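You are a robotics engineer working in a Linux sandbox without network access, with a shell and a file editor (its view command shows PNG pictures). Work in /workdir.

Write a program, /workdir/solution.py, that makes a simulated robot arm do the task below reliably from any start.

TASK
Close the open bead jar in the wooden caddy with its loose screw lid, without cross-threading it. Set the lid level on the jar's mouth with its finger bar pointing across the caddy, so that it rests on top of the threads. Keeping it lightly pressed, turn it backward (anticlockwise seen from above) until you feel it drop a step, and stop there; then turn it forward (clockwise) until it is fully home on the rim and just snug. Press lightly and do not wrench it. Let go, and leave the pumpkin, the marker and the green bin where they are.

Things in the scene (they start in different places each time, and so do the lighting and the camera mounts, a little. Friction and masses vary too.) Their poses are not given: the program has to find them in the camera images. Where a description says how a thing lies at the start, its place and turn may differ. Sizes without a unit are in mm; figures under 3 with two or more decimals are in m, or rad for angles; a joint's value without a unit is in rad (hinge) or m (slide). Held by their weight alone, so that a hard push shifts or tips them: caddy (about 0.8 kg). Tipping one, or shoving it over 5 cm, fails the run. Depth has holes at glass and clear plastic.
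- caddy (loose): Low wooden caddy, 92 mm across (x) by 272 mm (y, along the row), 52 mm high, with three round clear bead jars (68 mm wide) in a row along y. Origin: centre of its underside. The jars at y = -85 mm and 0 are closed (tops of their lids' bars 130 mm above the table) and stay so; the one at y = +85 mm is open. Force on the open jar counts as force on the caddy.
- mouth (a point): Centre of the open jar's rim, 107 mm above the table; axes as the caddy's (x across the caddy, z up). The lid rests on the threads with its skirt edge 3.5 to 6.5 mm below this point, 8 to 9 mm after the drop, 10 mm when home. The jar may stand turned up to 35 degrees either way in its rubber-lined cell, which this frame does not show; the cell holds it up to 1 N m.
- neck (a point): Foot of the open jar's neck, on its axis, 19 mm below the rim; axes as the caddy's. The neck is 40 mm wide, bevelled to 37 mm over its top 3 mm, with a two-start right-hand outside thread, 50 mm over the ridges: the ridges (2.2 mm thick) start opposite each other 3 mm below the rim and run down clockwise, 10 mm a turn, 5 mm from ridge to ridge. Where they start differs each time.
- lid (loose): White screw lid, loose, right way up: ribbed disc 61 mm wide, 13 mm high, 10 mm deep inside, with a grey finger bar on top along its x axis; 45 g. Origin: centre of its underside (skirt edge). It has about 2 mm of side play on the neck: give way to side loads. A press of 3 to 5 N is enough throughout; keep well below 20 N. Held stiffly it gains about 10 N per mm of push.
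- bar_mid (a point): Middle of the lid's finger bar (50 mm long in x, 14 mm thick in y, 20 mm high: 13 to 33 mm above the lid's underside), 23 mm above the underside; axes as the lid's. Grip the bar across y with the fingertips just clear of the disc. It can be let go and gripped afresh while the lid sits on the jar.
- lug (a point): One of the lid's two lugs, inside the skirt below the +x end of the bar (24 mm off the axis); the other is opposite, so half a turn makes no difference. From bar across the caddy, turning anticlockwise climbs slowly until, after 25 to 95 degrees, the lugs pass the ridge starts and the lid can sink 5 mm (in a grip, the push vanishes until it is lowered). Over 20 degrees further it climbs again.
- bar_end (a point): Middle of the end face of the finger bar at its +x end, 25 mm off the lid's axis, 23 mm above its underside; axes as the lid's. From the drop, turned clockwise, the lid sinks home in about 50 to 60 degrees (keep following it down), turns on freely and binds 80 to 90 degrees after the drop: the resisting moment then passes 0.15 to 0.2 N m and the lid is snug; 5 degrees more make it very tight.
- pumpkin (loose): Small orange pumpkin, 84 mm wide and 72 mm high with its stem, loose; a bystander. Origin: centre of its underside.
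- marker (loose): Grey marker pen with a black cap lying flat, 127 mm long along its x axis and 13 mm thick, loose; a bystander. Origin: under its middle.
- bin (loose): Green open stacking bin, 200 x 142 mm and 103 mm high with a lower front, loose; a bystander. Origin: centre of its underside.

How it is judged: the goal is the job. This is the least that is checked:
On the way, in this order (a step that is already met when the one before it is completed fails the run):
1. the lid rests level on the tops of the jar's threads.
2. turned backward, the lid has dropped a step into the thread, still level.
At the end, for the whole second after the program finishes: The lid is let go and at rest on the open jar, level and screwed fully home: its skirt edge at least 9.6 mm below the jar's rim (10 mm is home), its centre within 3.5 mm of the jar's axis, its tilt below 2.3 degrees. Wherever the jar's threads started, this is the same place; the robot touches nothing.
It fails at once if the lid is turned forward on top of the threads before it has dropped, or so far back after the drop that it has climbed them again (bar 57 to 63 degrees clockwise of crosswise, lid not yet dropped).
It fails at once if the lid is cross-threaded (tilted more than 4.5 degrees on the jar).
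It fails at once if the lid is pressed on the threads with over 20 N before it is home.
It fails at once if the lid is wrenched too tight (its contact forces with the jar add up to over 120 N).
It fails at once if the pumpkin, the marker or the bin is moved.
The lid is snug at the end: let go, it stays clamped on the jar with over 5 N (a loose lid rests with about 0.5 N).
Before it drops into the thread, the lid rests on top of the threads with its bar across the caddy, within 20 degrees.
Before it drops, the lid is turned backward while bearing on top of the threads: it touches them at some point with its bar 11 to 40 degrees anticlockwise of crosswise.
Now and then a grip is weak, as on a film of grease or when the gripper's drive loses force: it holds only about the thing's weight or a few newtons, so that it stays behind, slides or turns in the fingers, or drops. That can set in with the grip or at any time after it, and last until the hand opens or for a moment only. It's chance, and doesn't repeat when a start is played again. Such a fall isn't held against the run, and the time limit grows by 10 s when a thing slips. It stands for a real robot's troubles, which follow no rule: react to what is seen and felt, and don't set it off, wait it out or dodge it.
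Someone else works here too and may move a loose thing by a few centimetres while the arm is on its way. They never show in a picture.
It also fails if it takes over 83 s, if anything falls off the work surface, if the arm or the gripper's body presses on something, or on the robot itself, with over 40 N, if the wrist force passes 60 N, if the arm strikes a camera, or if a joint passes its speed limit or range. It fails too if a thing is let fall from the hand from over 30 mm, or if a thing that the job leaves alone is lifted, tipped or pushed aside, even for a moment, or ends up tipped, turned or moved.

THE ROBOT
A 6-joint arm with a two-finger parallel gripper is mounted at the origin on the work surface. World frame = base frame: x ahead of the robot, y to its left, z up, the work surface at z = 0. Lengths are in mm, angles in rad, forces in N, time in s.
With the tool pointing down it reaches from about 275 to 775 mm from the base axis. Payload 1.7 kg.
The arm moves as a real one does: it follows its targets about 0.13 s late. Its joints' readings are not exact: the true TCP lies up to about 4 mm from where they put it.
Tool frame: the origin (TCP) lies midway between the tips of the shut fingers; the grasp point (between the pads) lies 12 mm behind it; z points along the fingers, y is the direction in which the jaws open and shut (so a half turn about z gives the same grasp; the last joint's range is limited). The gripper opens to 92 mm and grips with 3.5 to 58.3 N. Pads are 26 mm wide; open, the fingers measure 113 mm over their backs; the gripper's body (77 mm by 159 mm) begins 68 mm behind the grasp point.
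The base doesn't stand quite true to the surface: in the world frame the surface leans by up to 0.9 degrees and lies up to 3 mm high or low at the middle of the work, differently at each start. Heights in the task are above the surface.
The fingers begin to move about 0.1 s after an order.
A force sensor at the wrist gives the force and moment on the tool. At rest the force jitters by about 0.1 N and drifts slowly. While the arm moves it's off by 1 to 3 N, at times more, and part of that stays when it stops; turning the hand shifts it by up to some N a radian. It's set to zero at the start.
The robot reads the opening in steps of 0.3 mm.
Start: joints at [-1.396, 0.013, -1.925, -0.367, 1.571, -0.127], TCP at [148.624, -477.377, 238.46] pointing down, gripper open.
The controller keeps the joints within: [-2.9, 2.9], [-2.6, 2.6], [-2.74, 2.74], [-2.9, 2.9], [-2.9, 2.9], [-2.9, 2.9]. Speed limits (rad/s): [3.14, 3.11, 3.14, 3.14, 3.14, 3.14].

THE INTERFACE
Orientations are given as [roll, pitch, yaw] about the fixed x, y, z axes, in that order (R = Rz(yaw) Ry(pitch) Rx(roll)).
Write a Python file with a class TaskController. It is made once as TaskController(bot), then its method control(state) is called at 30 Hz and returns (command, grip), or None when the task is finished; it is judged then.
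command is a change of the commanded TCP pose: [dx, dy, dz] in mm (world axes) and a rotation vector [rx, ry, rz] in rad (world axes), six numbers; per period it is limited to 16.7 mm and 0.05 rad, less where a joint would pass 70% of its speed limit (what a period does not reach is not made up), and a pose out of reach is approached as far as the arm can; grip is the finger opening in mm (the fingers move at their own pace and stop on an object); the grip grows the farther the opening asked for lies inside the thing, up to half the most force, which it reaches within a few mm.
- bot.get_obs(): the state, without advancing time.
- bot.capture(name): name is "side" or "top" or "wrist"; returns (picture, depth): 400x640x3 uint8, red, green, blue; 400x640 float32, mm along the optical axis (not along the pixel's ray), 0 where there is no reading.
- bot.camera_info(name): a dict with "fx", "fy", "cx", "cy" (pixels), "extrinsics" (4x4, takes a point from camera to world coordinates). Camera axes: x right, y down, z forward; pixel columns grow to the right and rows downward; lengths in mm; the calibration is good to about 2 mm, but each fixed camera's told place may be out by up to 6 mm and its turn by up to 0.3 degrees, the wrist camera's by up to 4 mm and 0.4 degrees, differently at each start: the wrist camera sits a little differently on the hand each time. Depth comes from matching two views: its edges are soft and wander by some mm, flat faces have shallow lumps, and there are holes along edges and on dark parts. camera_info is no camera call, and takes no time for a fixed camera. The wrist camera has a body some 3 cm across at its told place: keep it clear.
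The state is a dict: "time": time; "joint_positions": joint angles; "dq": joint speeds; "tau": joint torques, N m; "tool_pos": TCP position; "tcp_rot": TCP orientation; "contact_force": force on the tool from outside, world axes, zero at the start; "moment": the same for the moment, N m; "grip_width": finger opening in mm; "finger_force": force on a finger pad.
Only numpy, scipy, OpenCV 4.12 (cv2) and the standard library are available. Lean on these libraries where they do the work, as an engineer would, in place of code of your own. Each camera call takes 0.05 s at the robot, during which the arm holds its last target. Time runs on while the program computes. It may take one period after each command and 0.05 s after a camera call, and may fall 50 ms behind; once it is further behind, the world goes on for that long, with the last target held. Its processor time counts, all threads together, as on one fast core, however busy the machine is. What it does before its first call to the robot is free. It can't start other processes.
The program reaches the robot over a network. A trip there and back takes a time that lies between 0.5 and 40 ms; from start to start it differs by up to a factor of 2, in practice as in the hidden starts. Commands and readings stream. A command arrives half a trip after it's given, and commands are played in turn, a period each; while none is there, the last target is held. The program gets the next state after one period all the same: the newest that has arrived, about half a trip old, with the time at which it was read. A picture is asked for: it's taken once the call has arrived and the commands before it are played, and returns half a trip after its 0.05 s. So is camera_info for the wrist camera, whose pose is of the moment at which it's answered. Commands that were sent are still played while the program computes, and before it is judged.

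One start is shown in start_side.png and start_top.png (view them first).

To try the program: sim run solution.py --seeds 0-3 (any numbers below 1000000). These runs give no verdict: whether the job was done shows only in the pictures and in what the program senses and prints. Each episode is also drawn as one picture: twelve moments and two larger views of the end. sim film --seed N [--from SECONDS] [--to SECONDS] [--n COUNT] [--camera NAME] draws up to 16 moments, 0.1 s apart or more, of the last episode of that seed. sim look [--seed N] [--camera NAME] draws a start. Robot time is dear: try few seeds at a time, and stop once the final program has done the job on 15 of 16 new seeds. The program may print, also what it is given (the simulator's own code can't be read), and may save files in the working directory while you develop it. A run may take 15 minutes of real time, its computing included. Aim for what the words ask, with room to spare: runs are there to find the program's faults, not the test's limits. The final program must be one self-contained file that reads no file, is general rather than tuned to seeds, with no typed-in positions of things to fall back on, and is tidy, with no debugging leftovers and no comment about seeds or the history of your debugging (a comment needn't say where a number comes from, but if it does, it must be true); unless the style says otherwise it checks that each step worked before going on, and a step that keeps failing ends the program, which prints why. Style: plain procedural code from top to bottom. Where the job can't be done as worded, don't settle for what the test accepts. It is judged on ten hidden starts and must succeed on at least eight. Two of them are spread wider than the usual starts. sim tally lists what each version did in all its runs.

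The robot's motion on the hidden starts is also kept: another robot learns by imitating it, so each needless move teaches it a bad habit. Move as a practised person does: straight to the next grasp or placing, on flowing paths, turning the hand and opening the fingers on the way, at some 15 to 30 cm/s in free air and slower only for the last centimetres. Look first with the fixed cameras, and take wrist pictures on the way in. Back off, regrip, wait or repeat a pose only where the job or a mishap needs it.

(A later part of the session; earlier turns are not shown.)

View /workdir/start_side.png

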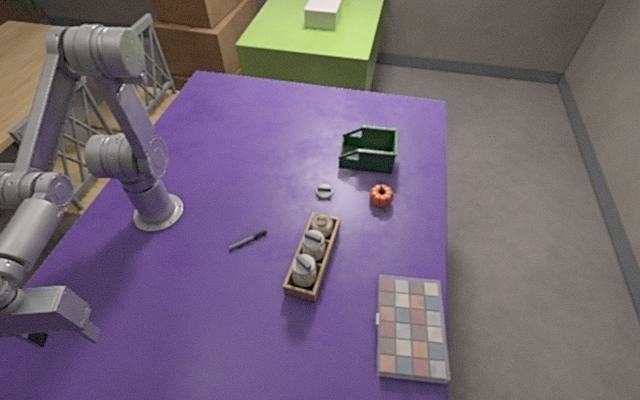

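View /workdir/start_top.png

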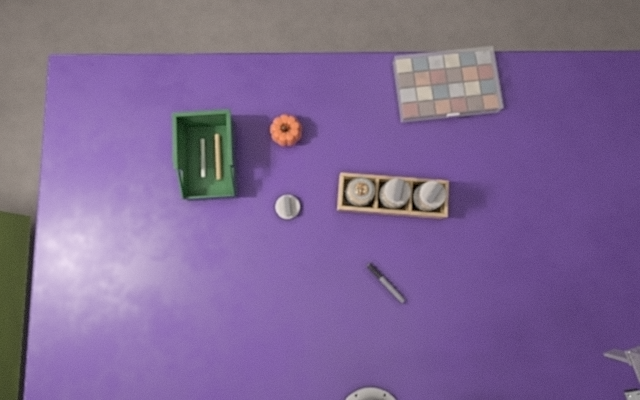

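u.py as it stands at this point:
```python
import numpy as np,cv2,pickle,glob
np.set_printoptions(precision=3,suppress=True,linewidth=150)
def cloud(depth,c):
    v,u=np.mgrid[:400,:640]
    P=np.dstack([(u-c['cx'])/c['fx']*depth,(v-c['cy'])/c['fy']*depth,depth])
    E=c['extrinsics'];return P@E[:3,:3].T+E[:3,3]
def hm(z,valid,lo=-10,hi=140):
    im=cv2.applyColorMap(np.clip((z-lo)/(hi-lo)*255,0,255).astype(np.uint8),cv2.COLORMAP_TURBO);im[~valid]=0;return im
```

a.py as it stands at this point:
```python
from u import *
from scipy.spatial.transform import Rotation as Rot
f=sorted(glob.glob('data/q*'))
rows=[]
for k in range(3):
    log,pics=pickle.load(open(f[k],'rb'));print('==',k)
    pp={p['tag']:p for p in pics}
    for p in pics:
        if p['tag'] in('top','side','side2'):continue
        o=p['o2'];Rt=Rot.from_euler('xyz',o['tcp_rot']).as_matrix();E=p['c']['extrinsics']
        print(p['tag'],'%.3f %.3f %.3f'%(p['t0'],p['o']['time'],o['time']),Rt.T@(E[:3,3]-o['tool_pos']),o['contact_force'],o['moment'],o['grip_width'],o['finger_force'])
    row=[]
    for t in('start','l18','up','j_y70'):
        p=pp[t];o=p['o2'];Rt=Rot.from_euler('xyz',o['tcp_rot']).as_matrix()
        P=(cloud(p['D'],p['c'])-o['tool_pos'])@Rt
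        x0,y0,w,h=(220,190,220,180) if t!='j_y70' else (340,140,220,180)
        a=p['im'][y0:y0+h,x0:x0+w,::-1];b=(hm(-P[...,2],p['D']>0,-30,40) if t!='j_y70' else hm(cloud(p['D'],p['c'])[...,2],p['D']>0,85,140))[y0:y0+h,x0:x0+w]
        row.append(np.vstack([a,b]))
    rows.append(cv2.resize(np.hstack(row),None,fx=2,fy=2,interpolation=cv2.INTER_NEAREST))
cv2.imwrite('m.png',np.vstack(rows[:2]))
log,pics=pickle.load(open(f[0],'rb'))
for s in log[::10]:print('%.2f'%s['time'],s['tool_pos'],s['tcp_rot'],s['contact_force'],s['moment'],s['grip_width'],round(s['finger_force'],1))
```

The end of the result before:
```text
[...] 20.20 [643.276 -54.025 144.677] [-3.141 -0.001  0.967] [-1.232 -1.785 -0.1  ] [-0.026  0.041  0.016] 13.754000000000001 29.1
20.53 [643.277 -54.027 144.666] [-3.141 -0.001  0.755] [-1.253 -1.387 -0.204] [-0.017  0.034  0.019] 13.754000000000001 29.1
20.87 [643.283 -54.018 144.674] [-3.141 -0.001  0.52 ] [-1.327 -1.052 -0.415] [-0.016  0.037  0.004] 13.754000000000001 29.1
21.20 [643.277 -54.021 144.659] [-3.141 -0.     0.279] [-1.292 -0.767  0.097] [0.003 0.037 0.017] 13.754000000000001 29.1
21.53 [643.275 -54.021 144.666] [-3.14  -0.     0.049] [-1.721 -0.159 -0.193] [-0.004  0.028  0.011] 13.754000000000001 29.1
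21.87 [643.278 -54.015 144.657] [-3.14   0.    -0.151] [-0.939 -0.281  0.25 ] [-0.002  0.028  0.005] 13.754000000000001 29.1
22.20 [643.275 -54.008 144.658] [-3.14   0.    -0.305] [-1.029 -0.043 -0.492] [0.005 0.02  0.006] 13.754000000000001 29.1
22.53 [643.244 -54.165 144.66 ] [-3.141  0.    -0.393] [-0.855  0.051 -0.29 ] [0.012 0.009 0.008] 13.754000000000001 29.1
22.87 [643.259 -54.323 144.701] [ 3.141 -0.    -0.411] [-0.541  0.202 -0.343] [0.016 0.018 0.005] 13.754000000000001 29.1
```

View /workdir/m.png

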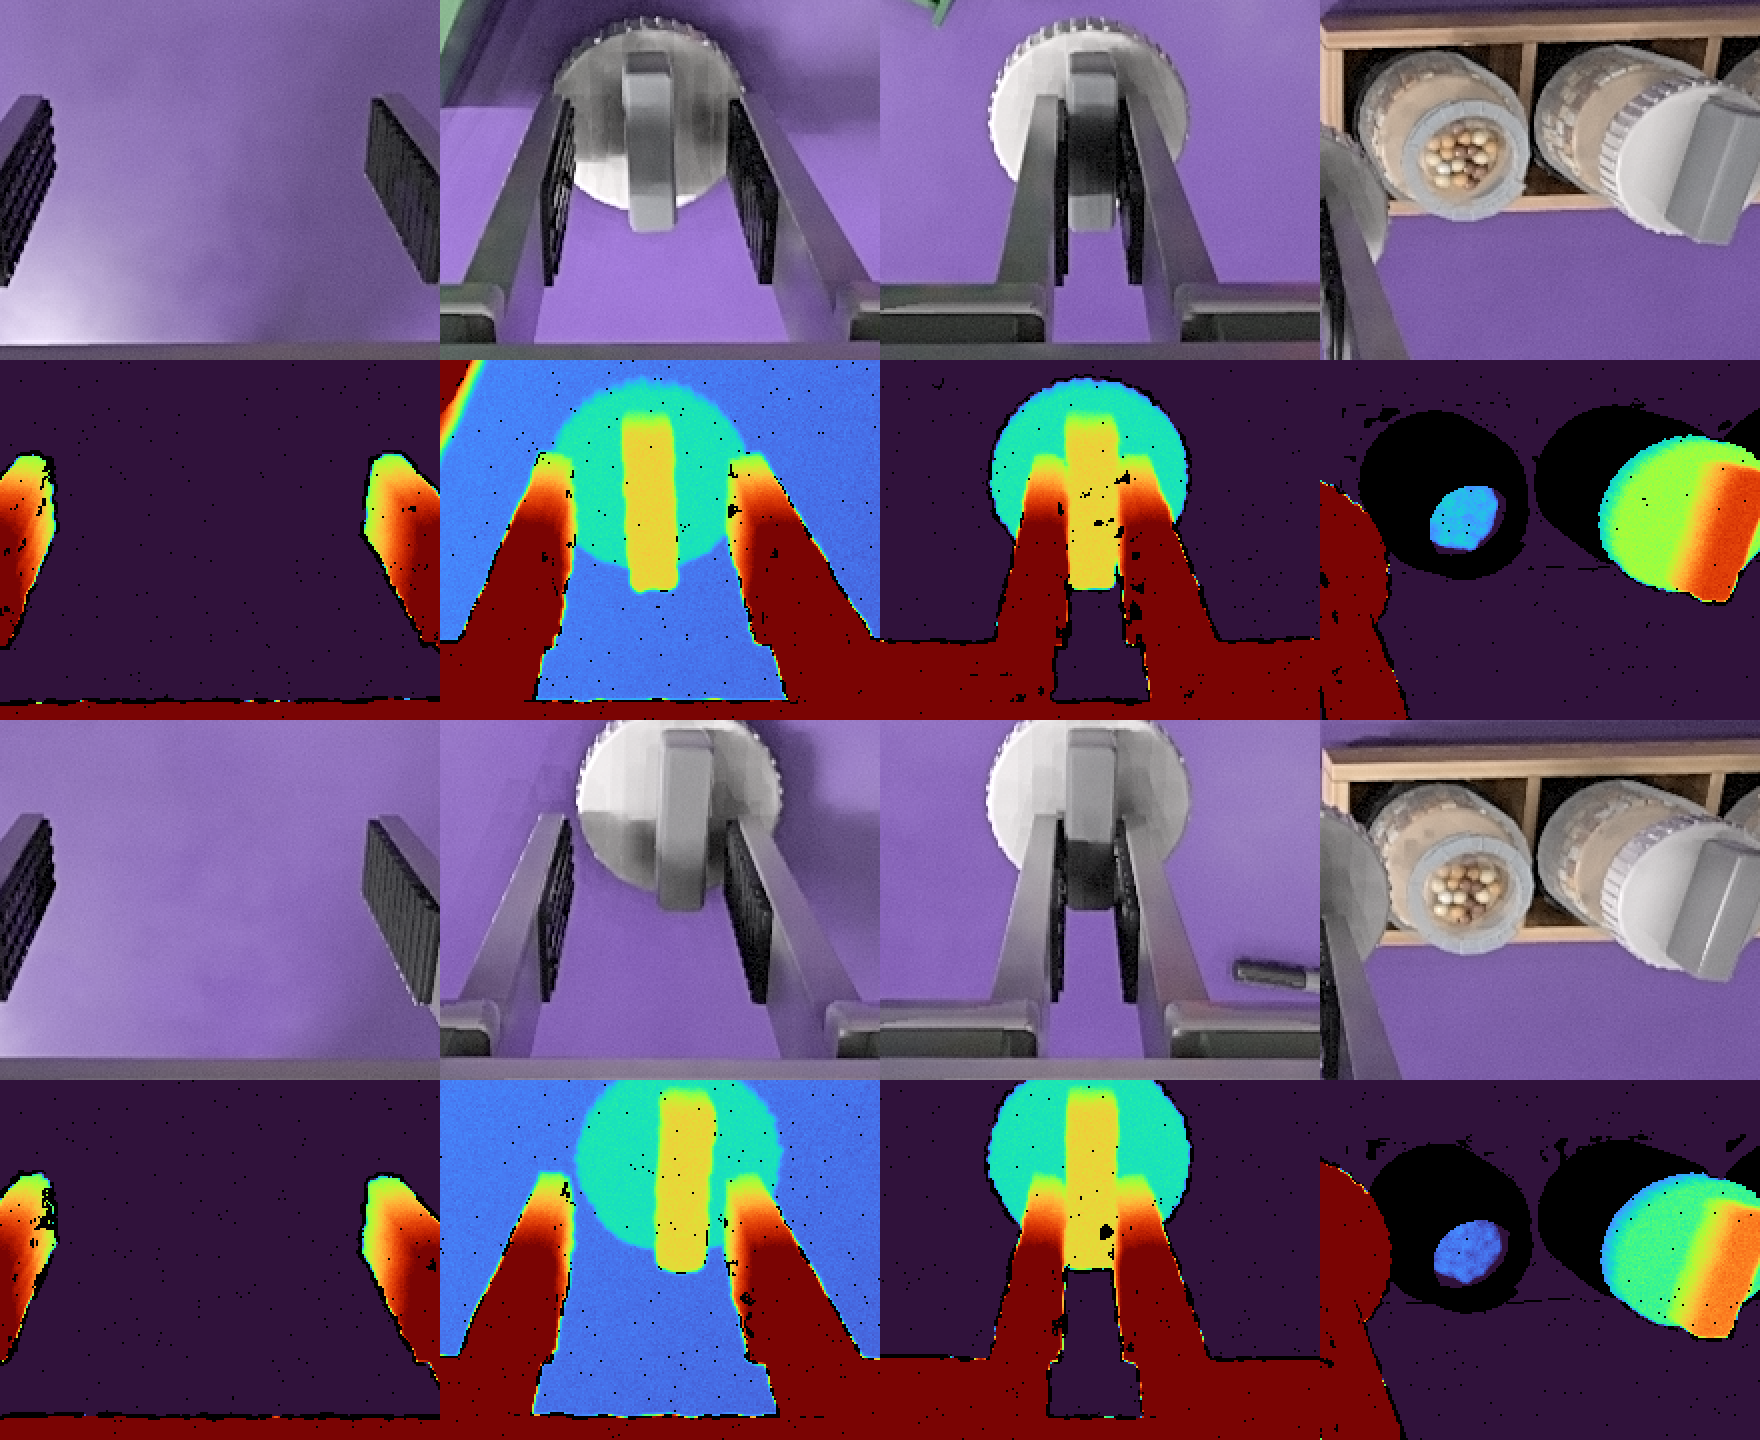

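```bash
cd /workdir; cat > a.py <<'E'
from u import *
from scipy.spatial.transform import Rotation as Rot
from scipy.optimize import least_squares
f=sorted(glob.glob('data/q*'))
log,pics=pickle.load(open(f[1],'rb'))
for s in log:
    if 7.3<s['time']<7.8 or 8.4<s['time']<8.9:print('%.2f'%s['time'],s['tool_pos'],s['contact_force'],s['moment'],s['grip_width'],round(s['finger_force'],1))
def plane(P,ok):
    Q=P[::4,::4][ok[::4,::4]];Q=Q[(abs(Q[:,2])<25)&(np.hypot(Q[:,0]-500,Q[:,1])<400)]
    A=np.c_[Q[:,:2]-[500,100],np.ones(len(Q))];k=np.ones(len(Q),bool)
    for t in(8,5,4,3):
        pl=np.linalg.lstsq(A[k],Q[k,2],rcond=None)[0];k=abs(A@pl-Q[:,2])<t
    return pl,np.std((A@pl-Q[:,2])[k])
ims=[]
for k in range(3):
    log,pics=pickle.load(open(f[k],'rb'));print('==',k)
    for p in pics:
        P=cloud(p['D'],p['c']);ok=p['D']>0
        pl,sd=plane(P,ok);h=P[...,2]-(P[...,:2]-[500,100])@pl[:2]-pl[2]
        s='%6s tilt %s z %.1f sd %.2f'%(p['tag'],np.degrees(pl[:2]),pl[2],sd)
        m=cv2.morphologyEx((ok&(h>85)&(h<136)).astype(np.uint8),cv2.MORPH_CLOSE,np.ones((3,3)))
        n,l,stt,ce=cv2.connectedComponentsWithStats(m);E=p['c']['extrinsics']
        for i in range(1,n):
            b=(l==i)&ok
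            if stt[i,4]>60 and 90<np.median(h[b])<102 and np.ptp(P[b][:,:2],axis=0).max()<45:
                r=E[:3,:3]@np.array([(ce[i][0]-p['c']['cx'])/p['c']['fx'],(ce[i][1]-p['c']['cy'])/p['c']['fy'],1]);m0=P[b].mean(0)
                z=m0[2]-h[b].mean()
                s+=' mouth h%.1f '%np.median(h[b])+str(m0[:2])+' '.join(str((E[:3,3]+r*(z+H-E[2,3])/r[2])[:2]) for H in(102,107))
        print(s)
    p=[p for p in pics if p['tag']=='start'][0];o=p['o2'];Rt=Rot.from_euler('xyz',o['tcp_rot']).as_matrix()
    P=(cloud(p['D'],p['c'])-o['tool_pos'])@Rt;Q=P[(p['D']>0)&(p['D']<200)]
    im=np.zeros((500,1300,3),np.uint8)
    for q in Q:
        cv2.circle(im,(int(q[0]*4+150),int(q[2]*4+460)),0,(255,255,0) if q[1]>0 else (0,0,255));cv2.circle(im,(int(q[1]*4+850),int(q[2]*4+460)),0,(255,255,255))
    cv2.line(im,(150,0),(150,500),(0,255,0));cv2.line(im,(0,460),(1300,460),(0,255,0));cv2.line(im,(850,0),(850,500),(0,255,0));ims.append(im)
cv2.imwrite('m.png',np.vstack(ims))
E
python3 a.py
```

View /workdir/m.png

```text
7.37 [542.63  197.392  21.163] [-0.224  0.267  0.239] [ 0.018 -0.015 -0.01 ] 45.149 0.0
7.40 [542.629 197.381  21.164] [-0.263  0.155  0.288] [ 0.02   0.    -0.003] 45.149 0.0
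7.43 [542.645 197.372  21.169] [-0.15   0.186  0.22 ] [ 0.015 -0.022 -0.002] 45.149 0.0
7.47 [542.638 197.377  21.173] [-0.214  0.269  0.26 ] [ 0.01  -0.014 -0.001] 43.056 0.0
7.50 [542.649 197.392  21.184] [-0.213  0.151  0.276] [ 0.013 -0.007 -0.008] 37.674 0.0
7.53 [542.635 197.374  21.158] [-0.224  0.62   0.356] [ 0.085 -0.    -0.011] 30.498 0.0
7.57 [542.638 197.379  21.167] [-0.135  0.171  0.303] [-0.009 -0.016 -0.002] 22.425 0.0
7.60 [542.641 197.378  21.171] [-0.916  0.797  1.52 ] [ 0.073  0.075 -0.075] 14.052999999999999 10.8
7.63 [542.764 197.415  21.275] [-0.507  0.172  0.594] [0.078 0.054 0.006] 13.754000000000001 29.1
7.67 [542.799 197.431  21.303] [-0.236  0.333 -0.172] [ 0.021 -0.    -0.008] 13.754000000000001 29.1
7.70 [542.83  197.436  21.331] [-0.131  0.503 -0.339] [ 0.027 -0.012  0.006] 13.754000000000001 29.1
7.73 [542.837 197.404  21.33 ] [-0.152  0.225 -0.312] [ 0.013 -0.007 -0.004] 13.754000000000001 29.1
7.77 [542.838 197.423  21.334] [-0.192  0.29  -0.447] [ 0.014 -0.005  0.002] 13.754000000000001 29.1
8.43 [543.099 197.485  21.328] [-0.582  0.253  0.964] [0.068 0.075 0.018] 13.754000000000001 18.3
8.47 [543.147 197.505  21.375] [-0.092  0.347  0.376] [0.064 0.022 0.004] 14.052999999999999 15.2
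8.50 [543.161 197.504  21.39 ] [-0.151  0.363  0.172] [0.059 0.024 0.005] 14.052999999999999 14.5
8.53 [543.142 197.492  21.38 ] [0.252 0.541 0.88 ] [ 0.078 -0.078  0.003] 14.052999999999999 14.4
8.57 [542.78  197.412  21.364] [ 0.35   0.181 -0.26 ] [ 0.062 -0.056 -0.011] 14.052999999999999 14.3
8.60 [542.165 197.248  21.877] [ 0.132  0.093 -1.596] [ 0.012 -0.005  0.004] 14.052999999999999 14.3
8.63 [541.694 197.14   23.495] [-0.07  -0.114 -1.808] [ 0.02   0.005 -0.009] 14.052999999999999 14.3
8.67 [541.574 197.112  26.474] [ 0.136  0.414 -1.611] [0.013 0.01  0.   ] 14.052999999999999 14.3
8.70 [541.726 197.156  30.684] [ 0.218  0.148 -1.344] [ 0.023 -0.004  0.007] 14.052999999999999 14.3
8.73 [541.958 197.212  35.753] [ 0.888  0.037 -1.871] [ 0.022 -0.022  0.002] 14.052999999999999 14.3
8.77 [542.066 197.223  41.265] [ 0.048  0.217 -1.188] [ 0.028 -0.022  0.003] 14.052999999999999 14.3
8.80 [542.    197.235  47.095] [ 0.102  0.097 -0.399] [ 0.021 -0.006 -0.002] 14.052999999999999 14.3
8.83 [541.926 197.206  53.27 ] [-0.448 -0.231 -0.585] [ 0.016 -0.005 -0.005] 14.052999999999999 14.3
8.87 [541.91  197.205  59.832] [-0.162  0.267 -0.455] [ 0.017 -0.003  0.001] 14.052999999999999 14.3
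== 0
   top tilt [-0.064  0.566] z 6.1 sd 1.59 mouth h94.9 [644.608 -55.01 ][642.73  -53.954] [641.556 -53.265]
  side tilt [-0.321  0.643] z 2.5 sd 1.51 mouth h94.1 [637.068 -48.157][637.742 -54.012] [638.147 -57.554]
 start tilt [0.448 0.283] z 6.6 sd 0.80
  mv60 tilt [0.412 0.83 ] z 5.4 sd 0.80
  mv75 tilt [0.301 0.992] z 3.9 sd 0.78
  mv90 tilt [0.209 1.046] z 3.0 sd 0.77
  l170 tilt [0.168 1.055] z 3.2 sd 0.75
  dn12 tilt [0.059 1.022] z -6.9 sd 0.73
   l70 tilt [0.135 1.076] z 3.0 sd 0.68
   l18 tilt [0.147 1.084] z 2.9 sd 0.64
  grip tilt [0.134 1.076] z 3.0 sd 0.65
    up tilt [0.176 1.073] z 3.5 sd 0.76
 j_y70 tilt [0.432 0.885] z 4.9 sd 0.76 mouth h94.8 [639.447 -55.686][643.113 -54.42 ] [645.444 -53.603]
   j_d tilt [0.45  0.865] z 5.4 sd 0.75 mouth h94.8 [640.211 -55.229][642.524 -54.809] [643.97 -54.54]
 j_x45 tilt [0.431 0.848] z 5.5 sd 0.74 mouth h94.6 [640.664 -55.001][642.122 -55.425] [643.002 -55.668]
   j_0 tilt [0.445 0.838] z 5.5 sd 0.73
 side2 tilt [-0.289  0.679] z 2.7 sd 1.48
 j_rot tilt [0.003 0.546] z 5.8 sd 0.73
== 1
   top tilt [0.29  0.612] z 1.6 sd 1.60 mouth h93.3 [ 465.599 -157.804][ 464.847 -155.564] [ 464.437 -154.34 ]
  side tilt [0.422 0.687] z 0.9 sd 1.53 mouth h93.6 [ 462.413 -150.293][ 464.874 -155.261] [ 466.226 -157.981]
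 start tilt [0.123 0.161] z -3.9 sd 0.86 mouth h95.8 [ 460.231 -152.528][ 454.63  -160.557] [ 449.998 -167.08 ]
  mv60 tilt [0.456 0.384] z -1.3 sd 0.79 mouth h94.5 [ 467.548 -140.512][ 467.016 -139.963] [ 466.645 -139.619]
  mv75 tilt [0.488 0.517] z -1.1 sd 0.79 mouth h94.8 [ 471.244 -145.814][ 473.127 -140.493] [ 474.325 -136.997]
  mv90 tilt [0.621 0.612] z -0.4 sd 0.78 mouth h91.7 [656.023 374.07 ][654.028 366.234] [652.761 361.741]
  l170 tilt [0.513 0.617] z 0.1 sd 0.75
  dn12 tilt [0.447 0.602] z -8.7 sd 0.73 mouth h96.7 [657.513 362.449][656.805 357.958] [655.972 354.262]
   l70 tilt [0.52  0.627] z -0.1 sd 0.69
   l18 tilt [0.517 0.631] z -0.3 sd 0.66
  grip tilt [0.532 0.629] z -0.3 sd 0.66
    up tilt [0.521 0.616] z 0.1 sd 0.76
 j_y70 tilt [0.502 0.402] z -0.3 sd 0.76 mouth h94.7 [ 456.348 -158.718][ 460.143 -157.212] [ 462.545 -156.238]
   j_d tilt [0.48  0.376] z -0.5 sd 0.74 mouth h94.7 [ 458.723 -161.511][ 460.492 -160.697] [ 462.037 -160.248]
 j_x45 tilt [0.489 0.343] z -0.5 sd 0.74
   j_0 tilt [0.505 0.345] z -0.6 sd 0.75
 side2 tilt [0.416 0.738] z 1.2 sd 1.51
 j_rot tilt [0.674 0.514] z 0.1 sd 0.74
== 2
   top tilt [-0.825  0.218] z -4.9 sd 1.60 mouth h94.9 [437.551 114.048][437.125 114.102] [436.868 114.135]
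  side tilt [-0.916 -0.055] z 0.1 sd 1.53
 start tilt [-0.458 -0.306] z 0.4 sd 0.78
  mv60 tilt [-0.258  0.024] z 1.0 sd 0.78
  mv75 tilt [-0.269  0.155] z 0.4 sd 0.77 mouth h95.1 [453.244 124.233][454.194 120.789] [454.843 118.464]
  mv90 tilt [-0.288  0.228] z 0.1 sd 0.77 mouth h95.0 [450.078 116.998][453.11  116.956] [455.12  116.979]
  l170 tilt [-0.307  0.246] z 0.5 sd 0.76 mouth h95.1 [443.702 106.048][447.91  107.998] [450.771 109.354]
  dn12 tilt [-0.4    0.212] z -9.6 sd 0.75 mouth h95.1 [442.781 105.505][447.58  107.718] [450.874 109.29 ]
   l70 tilt [-0.302  0.248] z 0.7 sd 0.68
   l18 tilt [-0.3    0.229] z 0.8 sd 0.65
  grip tilt [-0.3   0.25] z 0.8 sd 0.66
    up tilt [-0.259  0.262] z 1.0 sd 0.76 mouth h95.0 [443.837 105.965][448.096 107.953] [450.974 109.327]
 j_y70 tilt [-0.504  0.231] z 1.2 sd 0.75 mouth h95.1 [441.442 107.25 ][443.059 110.578] [444.096 112.789]
   j_d tilt [-0.48   0.192] z 1.6 sd 0.74 mouth h95.0 [441.282 108.457][442.519 110.198] [443.279 111.351]
 j_x45 tilt [-0.452  0.161] z 1.9 sd 0.74
   j_0 tilt [-0.445  0.18 ] z 1.9 sd 0.73
 side2 tilt [-0.916 -0.019] z 0.2 sd 1.51
 j_rot tilt [-0.446 -0.03 ] z 1.7 sd 0.73
```

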